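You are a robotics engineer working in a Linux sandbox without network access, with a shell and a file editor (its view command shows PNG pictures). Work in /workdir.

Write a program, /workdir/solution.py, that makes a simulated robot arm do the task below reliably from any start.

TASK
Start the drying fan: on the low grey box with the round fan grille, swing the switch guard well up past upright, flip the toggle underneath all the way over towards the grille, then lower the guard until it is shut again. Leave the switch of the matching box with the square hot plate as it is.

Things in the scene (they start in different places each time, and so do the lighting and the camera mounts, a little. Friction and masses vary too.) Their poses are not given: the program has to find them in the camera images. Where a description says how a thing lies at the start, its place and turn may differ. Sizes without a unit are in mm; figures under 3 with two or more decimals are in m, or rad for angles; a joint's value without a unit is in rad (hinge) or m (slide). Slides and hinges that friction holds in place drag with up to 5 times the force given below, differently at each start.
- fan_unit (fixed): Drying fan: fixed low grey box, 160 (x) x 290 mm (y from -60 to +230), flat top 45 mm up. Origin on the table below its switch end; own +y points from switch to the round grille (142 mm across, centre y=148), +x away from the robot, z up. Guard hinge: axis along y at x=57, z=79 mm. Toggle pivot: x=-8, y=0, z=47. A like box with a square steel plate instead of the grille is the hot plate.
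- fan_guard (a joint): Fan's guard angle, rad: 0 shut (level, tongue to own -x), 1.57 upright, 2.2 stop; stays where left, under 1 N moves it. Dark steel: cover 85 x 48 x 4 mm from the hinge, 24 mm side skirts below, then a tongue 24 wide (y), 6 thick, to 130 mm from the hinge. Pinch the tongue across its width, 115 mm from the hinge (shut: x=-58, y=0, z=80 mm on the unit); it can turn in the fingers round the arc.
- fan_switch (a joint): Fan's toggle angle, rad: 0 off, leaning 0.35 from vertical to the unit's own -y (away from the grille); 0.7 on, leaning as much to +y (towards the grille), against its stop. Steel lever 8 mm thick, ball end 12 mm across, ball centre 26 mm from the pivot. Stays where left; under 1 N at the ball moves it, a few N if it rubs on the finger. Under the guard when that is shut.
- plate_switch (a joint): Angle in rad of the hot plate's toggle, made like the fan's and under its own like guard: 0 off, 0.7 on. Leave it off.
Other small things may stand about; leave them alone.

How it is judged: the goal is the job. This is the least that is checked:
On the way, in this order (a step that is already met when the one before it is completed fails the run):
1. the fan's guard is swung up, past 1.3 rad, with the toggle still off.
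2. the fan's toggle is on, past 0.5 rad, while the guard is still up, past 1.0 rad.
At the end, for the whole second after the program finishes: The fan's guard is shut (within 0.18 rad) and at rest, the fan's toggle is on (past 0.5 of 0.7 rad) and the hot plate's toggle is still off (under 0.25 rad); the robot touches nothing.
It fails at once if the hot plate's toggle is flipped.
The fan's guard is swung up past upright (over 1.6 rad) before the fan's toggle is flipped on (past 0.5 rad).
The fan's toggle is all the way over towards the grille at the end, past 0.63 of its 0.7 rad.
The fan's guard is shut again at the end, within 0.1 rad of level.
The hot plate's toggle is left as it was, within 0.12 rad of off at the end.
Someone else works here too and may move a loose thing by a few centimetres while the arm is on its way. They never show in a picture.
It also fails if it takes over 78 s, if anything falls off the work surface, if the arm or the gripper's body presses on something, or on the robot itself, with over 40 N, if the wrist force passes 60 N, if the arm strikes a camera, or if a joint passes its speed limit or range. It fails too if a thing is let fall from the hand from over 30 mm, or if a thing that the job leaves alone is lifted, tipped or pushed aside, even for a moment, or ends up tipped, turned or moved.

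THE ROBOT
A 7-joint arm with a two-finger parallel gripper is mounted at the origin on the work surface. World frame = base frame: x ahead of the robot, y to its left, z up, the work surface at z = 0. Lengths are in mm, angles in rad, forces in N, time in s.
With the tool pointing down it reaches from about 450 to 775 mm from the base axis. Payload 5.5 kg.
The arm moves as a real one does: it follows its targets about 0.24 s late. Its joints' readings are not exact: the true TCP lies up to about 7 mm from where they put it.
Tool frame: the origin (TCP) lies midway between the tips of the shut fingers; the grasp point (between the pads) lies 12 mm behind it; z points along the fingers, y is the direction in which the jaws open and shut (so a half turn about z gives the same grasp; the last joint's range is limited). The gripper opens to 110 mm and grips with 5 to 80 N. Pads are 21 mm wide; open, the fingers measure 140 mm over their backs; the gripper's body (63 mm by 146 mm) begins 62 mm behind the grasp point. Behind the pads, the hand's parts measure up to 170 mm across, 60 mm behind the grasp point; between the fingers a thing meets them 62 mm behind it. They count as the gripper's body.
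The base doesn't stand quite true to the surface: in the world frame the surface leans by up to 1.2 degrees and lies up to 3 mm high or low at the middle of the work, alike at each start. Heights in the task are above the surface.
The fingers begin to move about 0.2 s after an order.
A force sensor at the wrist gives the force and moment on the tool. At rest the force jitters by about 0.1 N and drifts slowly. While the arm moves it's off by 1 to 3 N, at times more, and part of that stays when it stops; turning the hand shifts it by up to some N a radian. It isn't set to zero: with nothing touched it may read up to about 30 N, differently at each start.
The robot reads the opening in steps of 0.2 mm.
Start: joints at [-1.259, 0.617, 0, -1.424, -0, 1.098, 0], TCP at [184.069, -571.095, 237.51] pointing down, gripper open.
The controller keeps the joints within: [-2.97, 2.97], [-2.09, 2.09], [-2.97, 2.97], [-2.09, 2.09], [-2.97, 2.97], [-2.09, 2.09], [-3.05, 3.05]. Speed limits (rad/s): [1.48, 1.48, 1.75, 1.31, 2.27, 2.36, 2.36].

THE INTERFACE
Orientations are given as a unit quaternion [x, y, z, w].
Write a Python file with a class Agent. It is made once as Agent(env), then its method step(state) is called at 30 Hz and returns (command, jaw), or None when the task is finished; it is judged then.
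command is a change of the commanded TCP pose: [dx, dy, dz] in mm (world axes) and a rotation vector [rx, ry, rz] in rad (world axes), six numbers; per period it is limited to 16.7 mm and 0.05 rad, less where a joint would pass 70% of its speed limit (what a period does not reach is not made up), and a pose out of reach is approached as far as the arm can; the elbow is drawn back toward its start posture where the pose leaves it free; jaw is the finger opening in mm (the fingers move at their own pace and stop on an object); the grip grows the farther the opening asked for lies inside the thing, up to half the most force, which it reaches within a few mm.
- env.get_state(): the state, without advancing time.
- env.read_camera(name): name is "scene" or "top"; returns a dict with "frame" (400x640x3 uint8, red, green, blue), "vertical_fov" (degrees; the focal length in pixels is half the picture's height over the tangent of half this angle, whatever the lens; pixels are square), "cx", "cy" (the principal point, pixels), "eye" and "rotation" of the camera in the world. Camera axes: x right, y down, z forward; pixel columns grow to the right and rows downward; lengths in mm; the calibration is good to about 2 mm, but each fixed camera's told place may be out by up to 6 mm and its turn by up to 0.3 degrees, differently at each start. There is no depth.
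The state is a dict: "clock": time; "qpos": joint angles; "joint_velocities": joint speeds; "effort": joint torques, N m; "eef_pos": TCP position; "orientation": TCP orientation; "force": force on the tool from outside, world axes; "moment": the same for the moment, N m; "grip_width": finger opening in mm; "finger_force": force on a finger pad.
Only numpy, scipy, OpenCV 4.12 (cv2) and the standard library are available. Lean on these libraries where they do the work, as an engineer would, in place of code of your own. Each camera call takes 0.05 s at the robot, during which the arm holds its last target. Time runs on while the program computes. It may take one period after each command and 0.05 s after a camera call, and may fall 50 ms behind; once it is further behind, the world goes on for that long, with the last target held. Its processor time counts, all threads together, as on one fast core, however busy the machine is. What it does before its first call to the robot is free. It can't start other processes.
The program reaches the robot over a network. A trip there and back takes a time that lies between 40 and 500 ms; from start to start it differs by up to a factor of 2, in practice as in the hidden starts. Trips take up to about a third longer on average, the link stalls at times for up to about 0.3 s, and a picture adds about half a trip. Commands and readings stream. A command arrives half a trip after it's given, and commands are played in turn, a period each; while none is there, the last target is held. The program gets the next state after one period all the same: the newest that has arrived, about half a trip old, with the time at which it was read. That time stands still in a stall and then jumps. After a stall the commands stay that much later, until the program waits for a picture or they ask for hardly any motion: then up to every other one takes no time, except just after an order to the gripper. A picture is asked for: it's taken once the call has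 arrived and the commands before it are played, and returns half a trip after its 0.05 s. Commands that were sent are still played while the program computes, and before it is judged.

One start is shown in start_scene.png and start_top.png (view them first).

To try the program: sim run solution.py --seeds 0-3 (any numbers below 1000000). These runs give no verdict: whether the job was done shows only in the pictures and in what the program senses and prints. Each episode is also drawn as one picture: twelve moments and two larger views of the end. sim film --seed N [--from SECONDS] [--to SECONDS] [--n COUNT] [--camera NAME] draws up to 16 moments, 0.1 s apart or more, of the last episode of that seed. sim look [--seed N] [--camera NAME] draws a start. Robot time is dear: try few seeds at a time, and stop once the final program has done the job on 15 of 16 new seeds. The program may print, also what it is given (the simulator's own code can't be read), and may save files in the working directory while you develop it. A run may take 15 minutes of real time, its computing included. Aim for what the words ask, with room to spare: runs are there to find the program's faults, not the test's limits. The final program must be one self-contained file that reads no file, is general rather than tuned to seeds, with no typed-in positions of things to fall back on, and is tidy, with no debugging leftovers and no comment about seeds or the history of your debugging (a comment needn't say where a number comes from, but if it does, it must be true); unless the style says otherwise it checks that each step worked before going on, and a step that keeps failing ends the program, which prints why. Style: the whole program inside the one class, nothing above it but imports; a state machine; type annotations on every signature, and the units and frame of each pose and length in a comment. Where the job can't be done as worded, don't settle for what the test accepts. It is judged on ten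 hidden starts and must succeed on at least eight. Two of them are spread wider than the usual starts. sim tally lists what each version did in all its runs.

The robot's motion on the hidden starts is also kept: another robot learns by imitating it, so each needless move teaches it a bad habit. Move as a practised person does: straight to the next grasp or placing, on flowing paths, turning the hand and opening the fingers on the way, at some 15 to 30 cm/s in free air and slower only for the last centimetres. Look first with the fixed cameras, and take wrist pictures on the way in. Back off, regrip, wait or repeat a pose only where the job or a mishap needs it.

View /workdir/start_scene.png

View /workdir/start_top.png

```bash
cd /workdir; ls -la; sim --help; sim run --help; sim look --help; sim film --help; nproc; python3 -V; python3 -c "import matplotlib, PIL"
```

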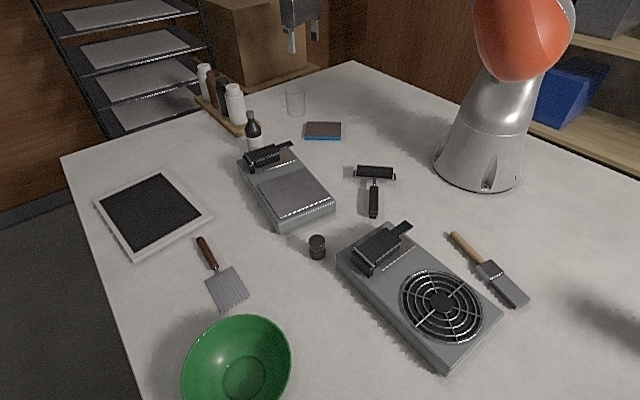

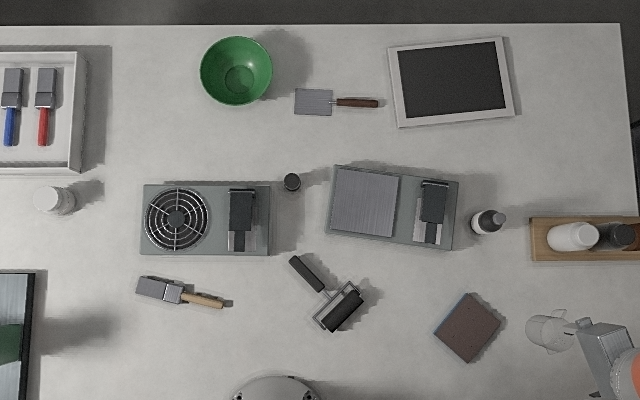

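```text
total 748
drwxr-xr-x  3 agent agent   4096 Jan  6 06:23 .
drwxr-xr-x 23 root  root    4096 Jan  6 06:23 ..
drwxr-xr-x  2 agent agent   4096 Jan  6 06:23 pics
-rw-r--r--  1 agent agent 415367 Jan  1  1970 start_scene.png
-rw-r--r--  1 agent agent 334683 Jan  1  1970 start_top.png
usage: sim [-h] {run,look,film,tally} ...

positional arguments:
  {run,look,film,tally}

options:
  -h, --help            show this help message and exit
usage: sim run [-h] [--seeds SEEDS] [--film] program

positional arguments:
  program

options:
  -h, --help     show this help message and exit
  --seeds SEEDS
  --film
usage: sim look [-h] [--seed SEED] [--camera CAMERA]

options:
  -h, --help       show this help message and exit
  --seed SEED
  --camera CAMERA
usage: sim film [-h] [--seed SEED] [--from START] [--to STOP] [--n N]
                [--camera CAMERA]

options:
  -h, --help       show this help message and exit
  --seed SEED
  --from START
  --to STOP
  --n N
  --camera CAMERA
4
Python 3.13.15
Traceback (most recent call last):
  File "<string>", line 1, in <module>
    import matplotlib, PIL
ModuleNotFoundError: No module named 'matplotlib'
```

```bash
cd /workdir; mkdir -p data; cat > probe.py <<'E'
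import numpy as np, pickle, time, os
class Agent:
    def __init__(s, env):
        s.env=env; s.n=0
    def step(s, st):
        d={'st':st}
        for c in ('top','scene'):
            d[c]=s.env.read_camera(c)
            print(c,{k:v for k,v in d[c].items() if k!='frame'})
        print(st, s.env.get_state()['clock'])
        k=len(os.listdir('/workdir/data'))
        pickle.dump(d,open('/workdir/data/p%03d.pkl'%k,'wb'))
        return None
E
sim run probe.py --seeds 0-1; ls data pics; sim look --seed 5 --camera top; sim tally
```

```text
seed 0: ran (1.53 s)
  peaks (forces smoothed over 0.04 s; joint_speed as a share of its limit): {'wrist_N': 0.02, 'joint_speed': 0.0}
  printed:
    top {'vertical_fov': 42.38842380085931, 'cx': 318.59288937347475, 'cy': 192.52255500259966, 'eye': array([ 318.79299205, -112.21760323, 1201.01088513]), 'rotation': array([-0.70185784,  0.70689936, -0.06295328,  0.06103889])}
    scene {'vertical_fov': 63.27992333430115, 'cx': 319.60773649783704, 'cy': 199.8844402013592, 'eye': array([809.70334086, 303.529089  , 619.73940189]), 'rotation': array([ 0.29838505,  0.88267525, -0.34463321, -0.11436221])}
    {'clock': 0.0, 'qpos': array([-1.25901726e+00,  6.17290485e-01,  3.31221560e-05, -1.42439305e+00,
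            3.09587807e-08,  1.09825647e+00,  3.26927872e-05]), 'joint_velocities': array([-1.04938210e-03, -1.26333364e-04, -7.54736878e-04,  2.59838995e-04,
            3.30498420e-04,  1.59289269e-03,  1.29997476e-05]), 'effort': array([-8.35386188e-01, -6.05985123e+01, -8.84897450e-01,  2.45265000e+01,
           -6.68770364e-01,  3.83900903e-02,  7.02600497e-03]), 'eef_pos': array([ 184.08220498, -571.10851307,  237.51845255]), 'orientation': array([ 5.88749754e-01,  8.08314941e-01, -4.78714576e-04,  6.73595129e-04]), 'force': array([  8.57466227,  16.74772433, -28.06948371]), 'moment': array([ 0.57484724, -0.56441016, -0.16230649]), 'finger_force': 0.0, 'grip_width': 110.416} 0.2083
seed 1: ran (1.54 s)
  peaks (forces smoothed over 0.04 s; joint_speed as a share of its limit): {'wrist_N': 0.02, 'joint_speed': 0.0}
  printed:
    top {'vertical_fov': 42.38842380085931, 'cx': 318.59288937347475, 'cy': 192.52255500259966, 'eye': array([ 300.98347452, -101.63711235, 1221.81021562]), 'rotation': array([-0.69695295,  0.71119288, -0.06425107,  0.06582615])}
    scene {'vertical_fov': 63.27992333430115, 'cx': 319.60773649783704, 'cy': 199.8844402013592, 'eye': array([813.05284671, 282.10077123, 581.41749939]), 'rotation': array([ 0.31777476,  0.87448635, -0.34548717, -0.12219429])}
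    {'clock': 0.0, 'qpos': array([-1.25899632e+00,  6.17309678e-01,  3.91694357e-06, -1.42441390e+00,
            5.94676225e-06,  1.09831187e+00, -8.70022617e-06]), 'joint_velocities': array([-0.00091052,  0.00022633,  0.00105703,  0.00108136,  0.0004497 ,
            0.00087207,  0.00028506]), 'effort': array([-8.34358148e-01, -6.05908627e+01, -8.81220011e-01,  2.45356060e+01,
           -6.61956202e-01,  4.13280710e-02,  6.90623287e-03]), 'eef_pos': array([ 184.07150242, -571.08280983,  237.49947127]), 'orientation': array([ 5.88735289e-01,  8.08325524e-01, -4.55340106e-04,  6.31590519e-04]), 'force': array([  2.56784062, -15.77556766,  -7.23295537]), 'moment': array([-0.19778346, -0.02116343, -0.03389758]), 'finger_force': 0.0, 'grip_width': 110.416} 0.2167
2 run
data:
p000.pkl
p001.pkl

pics:
picture: /workdir/pics/look_1.png
version 1, probe.py: 2 runs, on seeds 0-1; peak wrist force 0 N, highest fall 0 mm, largest shift of a thing to be left alone 0 mm
The program as it stands hasn't run.
```

```bash
cd /workdir; sed -i '/print(/d' probe.py; sim run probe.py --seeds 2-11 | grep -v peaks; cat > mont.py <<'E'
import pickle,glob,cv2,numpy as np
fs=sorted(glob.glob('data/p*.pkl'))
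for c in('top','scene'):
    ims=[pickle.load(open(f,'rb'))[c]['frame'][:,:,::-1] for f in fs]
    cv2.imwrite(f'pics/m_{c}.png',np.vstack([np.hstack(ims[i:i+3]) for i in range(0,12,3)]))
E
python3 mont.py
```

View /workdir/pics/m_top.png

View /workdir/pics/m_scene.png

```text
seed 2: ran (1.56 s)
seed 3: ran (1.56 s)
seed 4: ran (1.55 s)
seed 5: ran (1.57 s)
seed 6: ran (1.59 s)
seed 7: ran (1.6 s)
seed 8: ran (1.53 s)
seed 9: ran (1.59 s)
seed 10: ran (1.59 s)
seed 11: ran (1.57 s)
10 run
```

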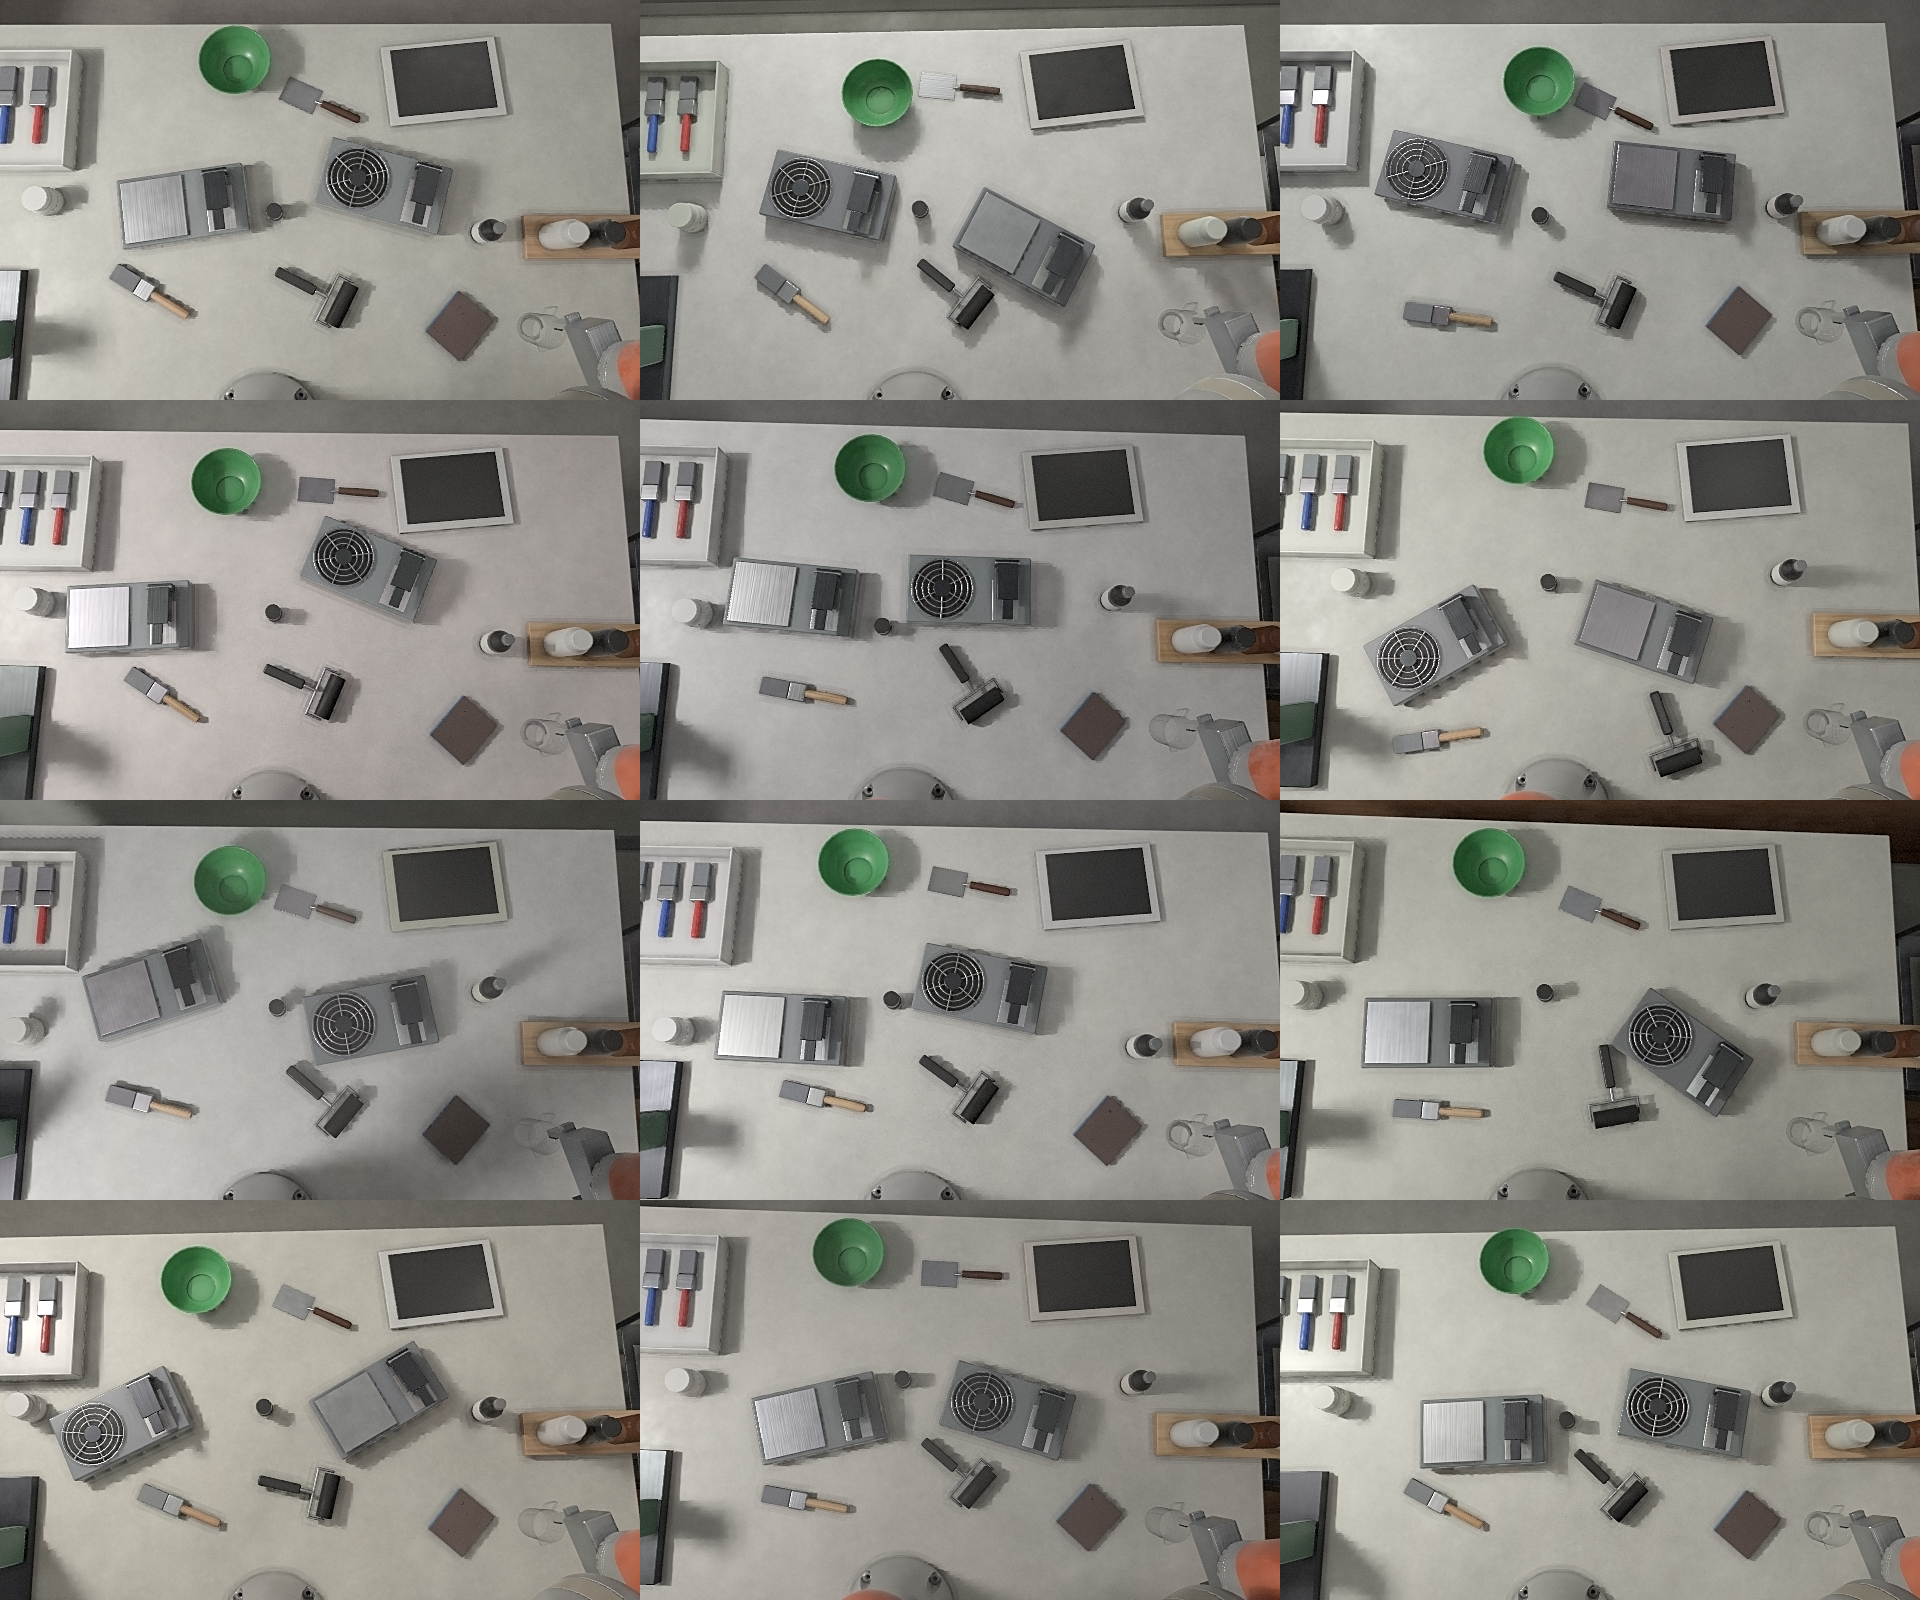

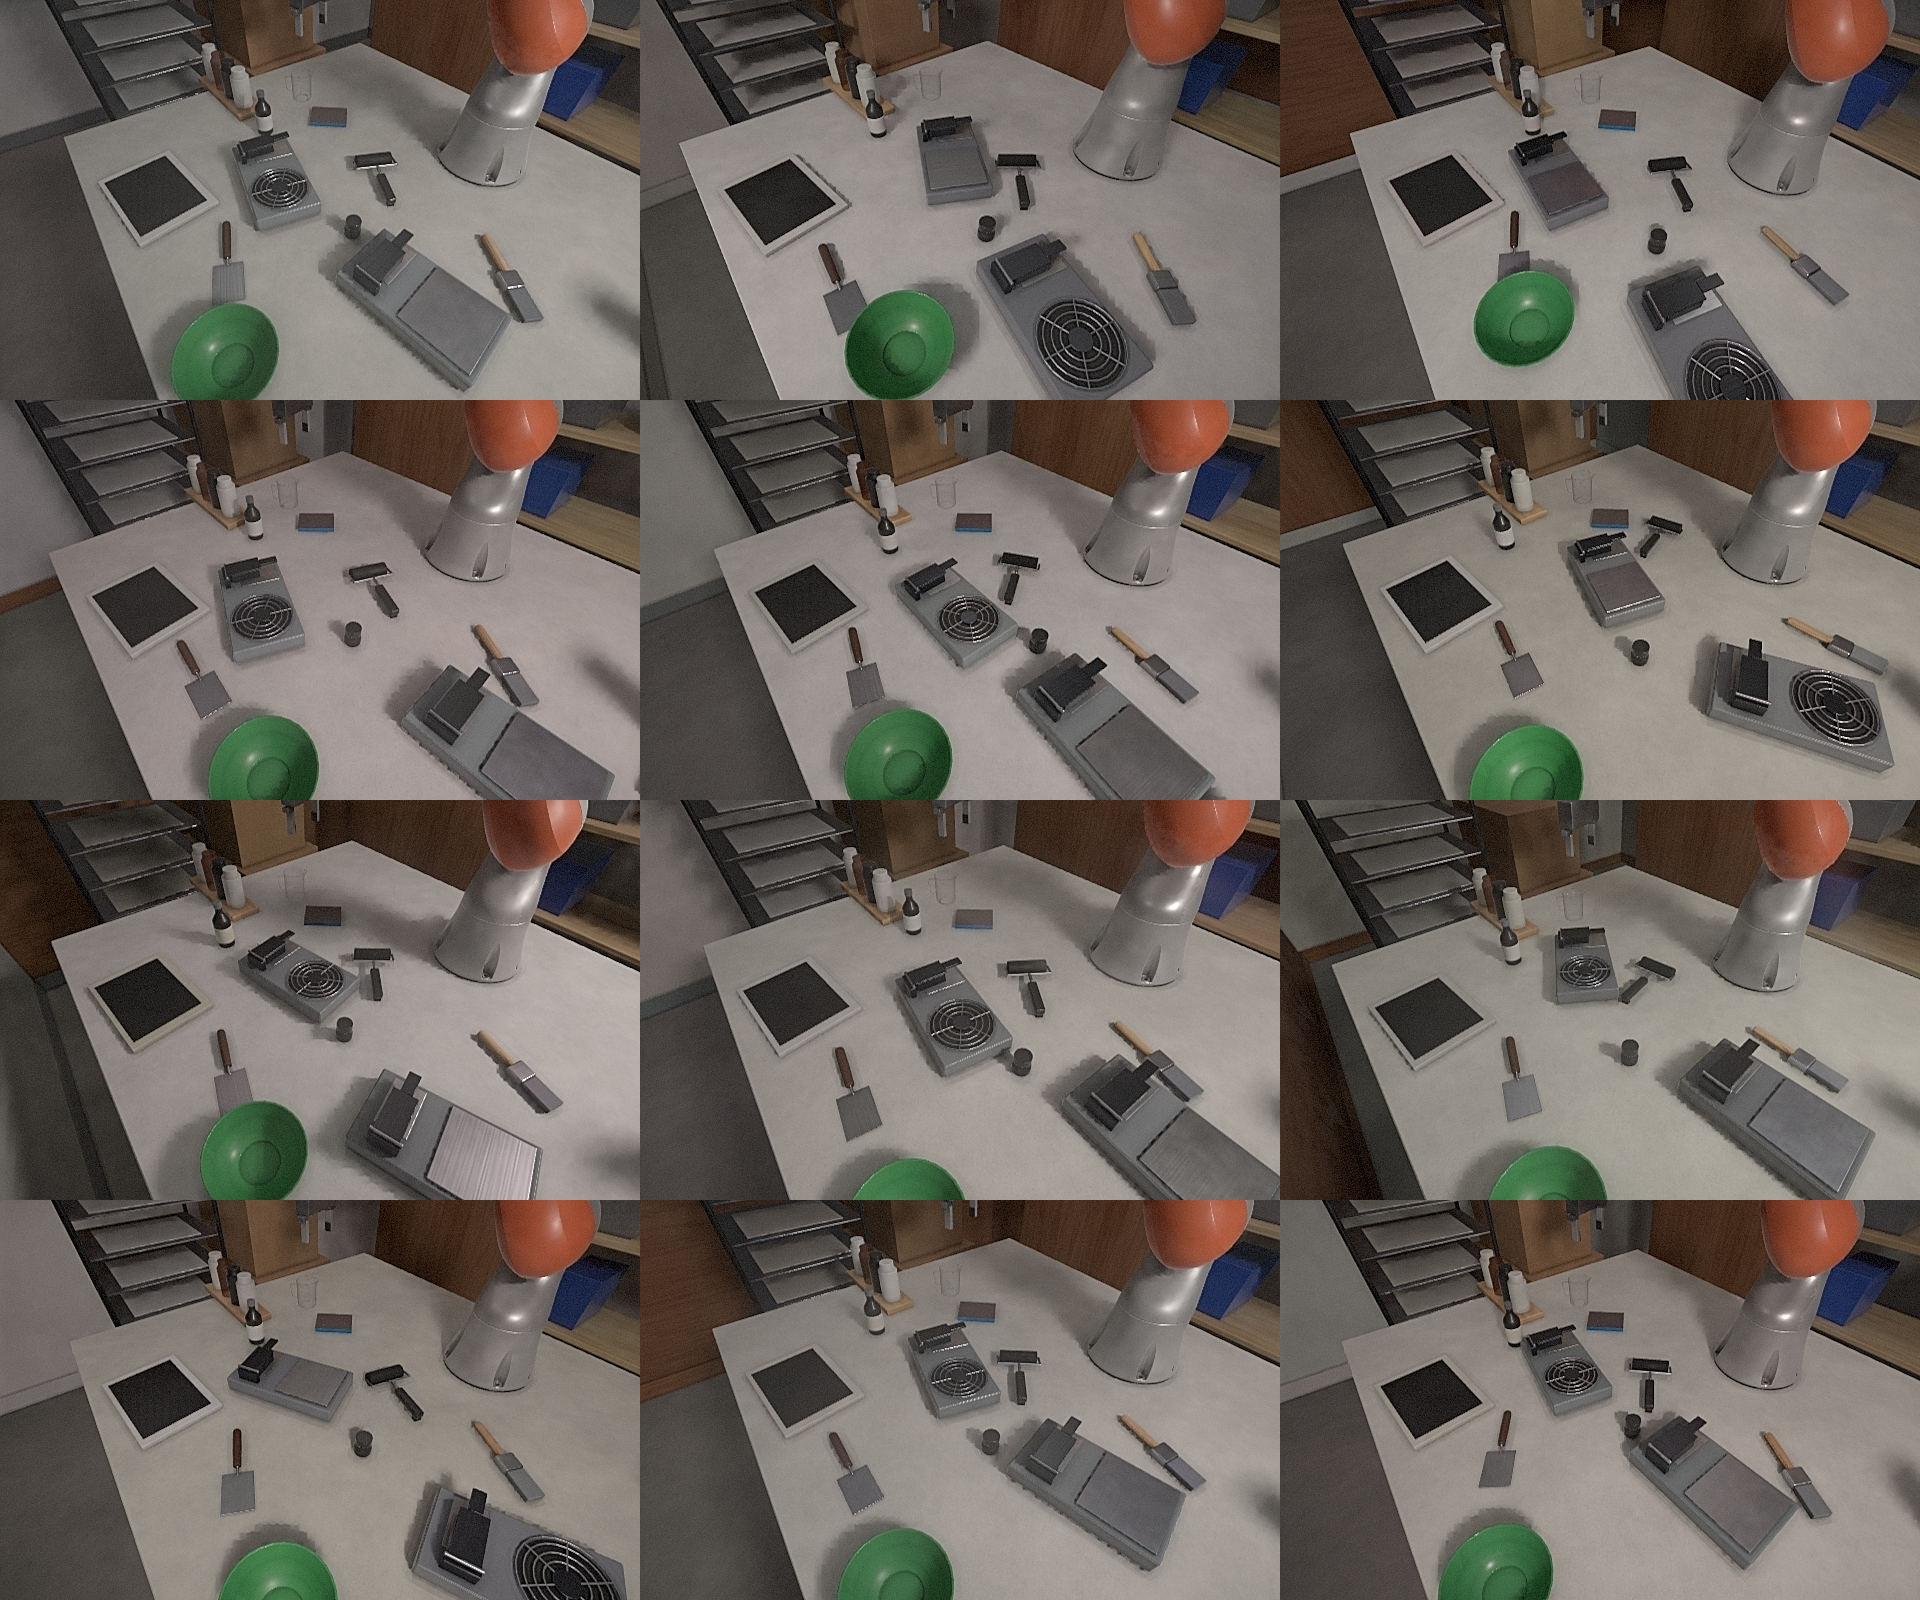

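```bash
cd /workdir; cat > z.py <<'E'
import pickle,glob,cv2,numpy as np
def L(i,c): return pickle.load(open('data/p%03d.pkl'%i,'rb'))[c]['frame'][:,:,::-1]
def Z(i,c,x,y,w,h,W=900): 
    return cv2.resize(cv2.convertScaleAbs(L(i,c)[y:y+h,x:x+w],alpha=1.5),(W,600),interpolation=cv2.INTER_CUBIC)
cv2.imwrite('pics/z.png',np.vstack([np.hstack([Z(0,'top',300,130,165,110),Z(5,'top',75,185,180,120)]),np.hstack([Z(5,'scene',400,225,225,150),Z(1,'scene',320,220,255,170)]),np.hstack([Z(4,'scene',230,145,180,120),Z(9,'scene',390,270,195,130)])]))
E
python3 z.py
```

View /workdir/pics/z.png

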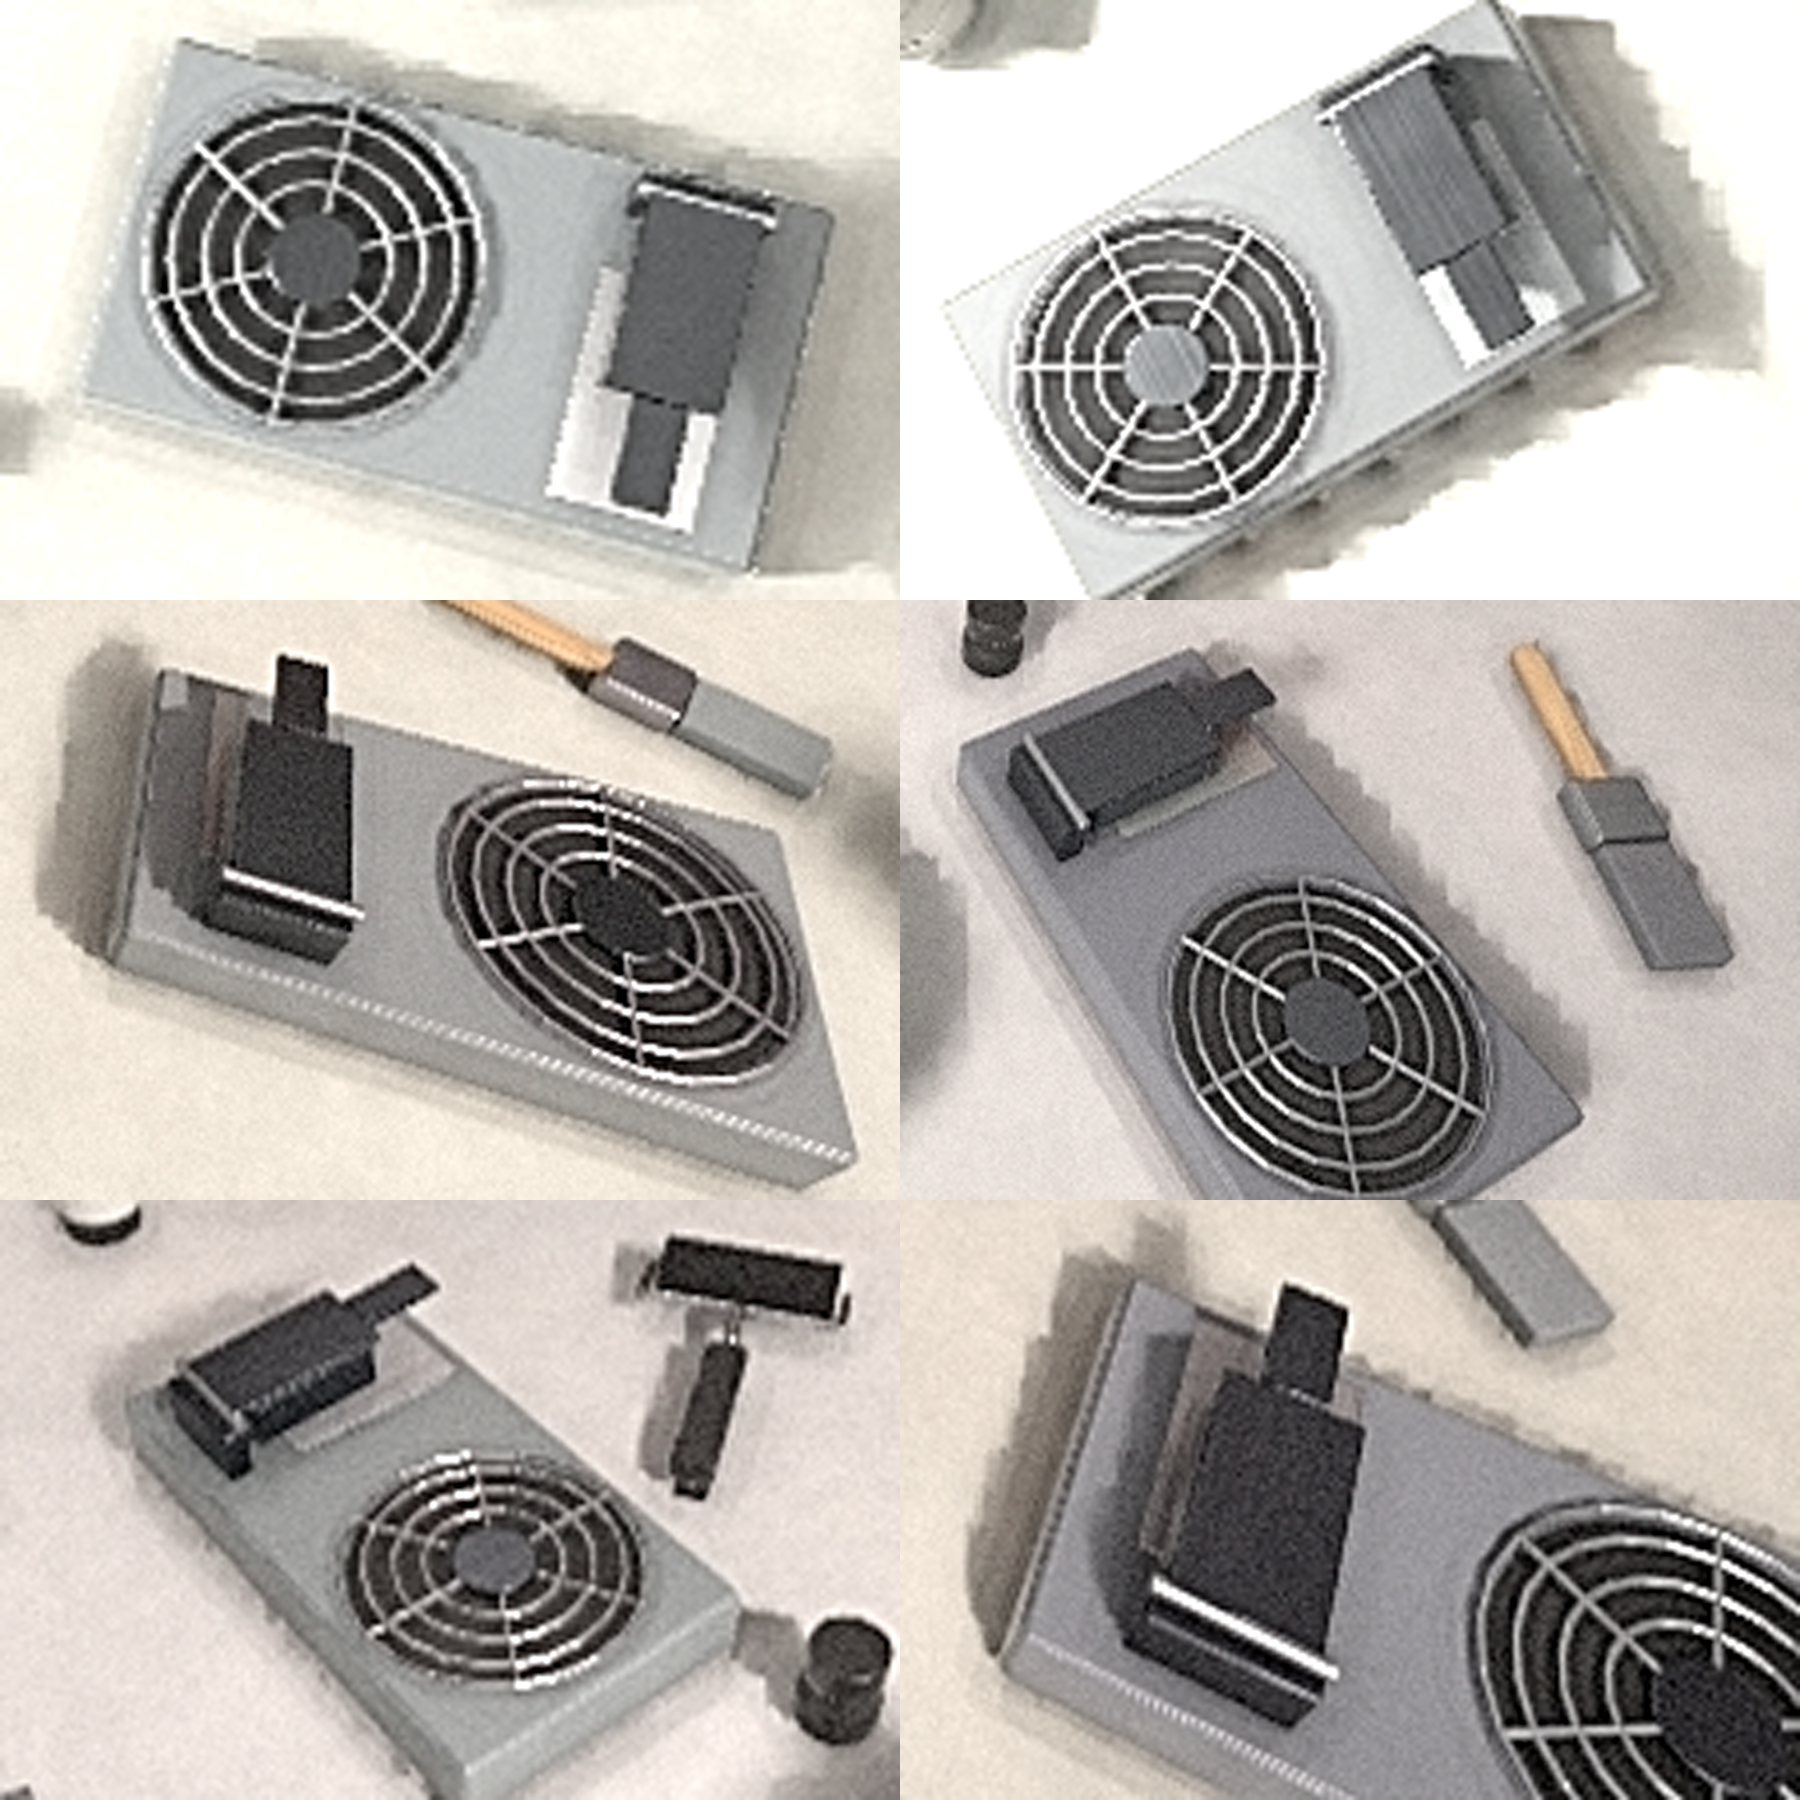

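```bash
cd /workdir; cat > a1.py <<'E'
import pickle,glob,cv2,numpy as np
from scipy.spatial.transform import Rotation as R
from scipy import ndimage as ni
D=[pickle.load(open(f,'rb')) for f in sorted(glob.glob('data/p*.pkl'))]
for d in D:
    g=ni.gaussian_filter(d['top']['frame'].mean(2),(0.8,3))
    dy=np.gradient(g,axis=0)[:45]
    xs=np.r_[10:170,290:370,530:590]; pts=[]
    for x in xs:
        c=dy[1:-1,x]; k=np.argmax(c)+1; c=dy[:,x]
        pts.append(k+0.5*(c[k-1]-c[k+1])/(c[k-1]-2*c[k]+c[k+1]))
    pts=np.array(pts); u=(xs-320)/320; m=np.ones(len(u),bool)
    for _ in range(4):
        p=np.polyfit(u[m],pts[m],2); r=pts-np.polyval(p,u); m=abs(r)<max(.5,2*np.median(abs(r)))
    print(p.round(2),r[m].std().round(2), d['top']['eye'].round(), d['scene']['eye'].round(), d['top']['vertical_fov'],d['scene']['cx'])
q=D[0]['st']['qpos']
r=420*np.sin(q[1])+400*np.sin(q[1]-q[3]); z=360+420*np.cos(q[1])+400*np.cos(q[1]-q[3])
print(r,z,np.hypot(*D[0]['st']['eef_pos'][:2]),z-237.5)
def rect(c,z,xr,yr,s):
    X,Y=np.meshgrid(np.arange(xr[1],xr[0],-s),np.arange(yr[1],yr[0],-s),indexing='ij')
    P=(np.stack([X,Y,0*X+z],-1)-c['eye'])@R.from_quat(c['rotation']).as_matrix()
    f=200/np.tan(np.radians(c['vertical_fov']/2))
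    return cv2.remap(c['frame'],(f*P[...,0]/P[...,2]+c['cx']).astype('f4'),(f*P[...,1]/P[...,2]+c['cy']).astype('f4'),cv2.INTER_CUBIC)[:,:,::-1]
cv2.imwrite('pics/z.png',np.vstack([rect(D[0][c],0,(0,1000),(-900,700),1) for c in('top','scene')]))
E
python3 a1.py
```

View /workdir/pics/z.png

```text
[-0.12 -0.68 23.82] 0.06 [ 319. -112. 1201.] [810. 304. 620.] 42.38842380085931 319.60773649783704
[-2.000e-02 -6.000e+00  2.992e+01] 0.07 [ 301. -102. 1222.] [813. 282. 581.] 42.38842380085931 319.60773649783704
[ 0.06 -0.88 23.33] 0.08 [ 311.  -90. 1213.] [816. 291. 606.] 42.38842380085931 319.60773649783704
[-0.13  3.01 32.56] 0.03 [ 302. -115. 1225.] [826. 319. 607.] 42.38842380085931 319.60773649783704
[-0.06  8.74 27.44] 0.03 [ 312.  -85. 1227.] [829. 310. 606.] 42.38842380085931 319.60773649783704
[-0.15  5.53 17.69] 0.04 [ 325. -101. 1228.] [828. 294. 607.] 42.38842380085931 319.60773649783704
[ 0.23  2.55 27.01] 0.09 [ 338. -116. 1216.] [811. 298. 612.] 42.38842380085931 319.60773649783704
[-0.14  5.97 26.49] 0.04 [ 298. -111. 1206.] [805. 286. 581.] 42.38842380085931 319.60773649783704
[-0.03 11.96 24.21] 0.04 [ 333.  -93. 1218.] [844. 303. 581.] 42.38842380085931 319.60773649783704
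[ 0.   -7.19 30.08] 0.04 [ 311. -102. 1227.] [818. 311. 593.] 42.38842380085931 319.60773649783704
[-0.16 10.4  16.42] 0.04 [ 338. -111. 1233.] [813. 308. 604.] 42.38842380085931 319.60773649783704
[ 1.00e-02 -4.67e+00  3.03e+01] 0.04 [ 308. -110. 1232.] [805. 320. 605.] 42.38842380085931 319.60773649783704
599.5741347585918 521.0180652223205 600.04265839431 283.5180652223205
```

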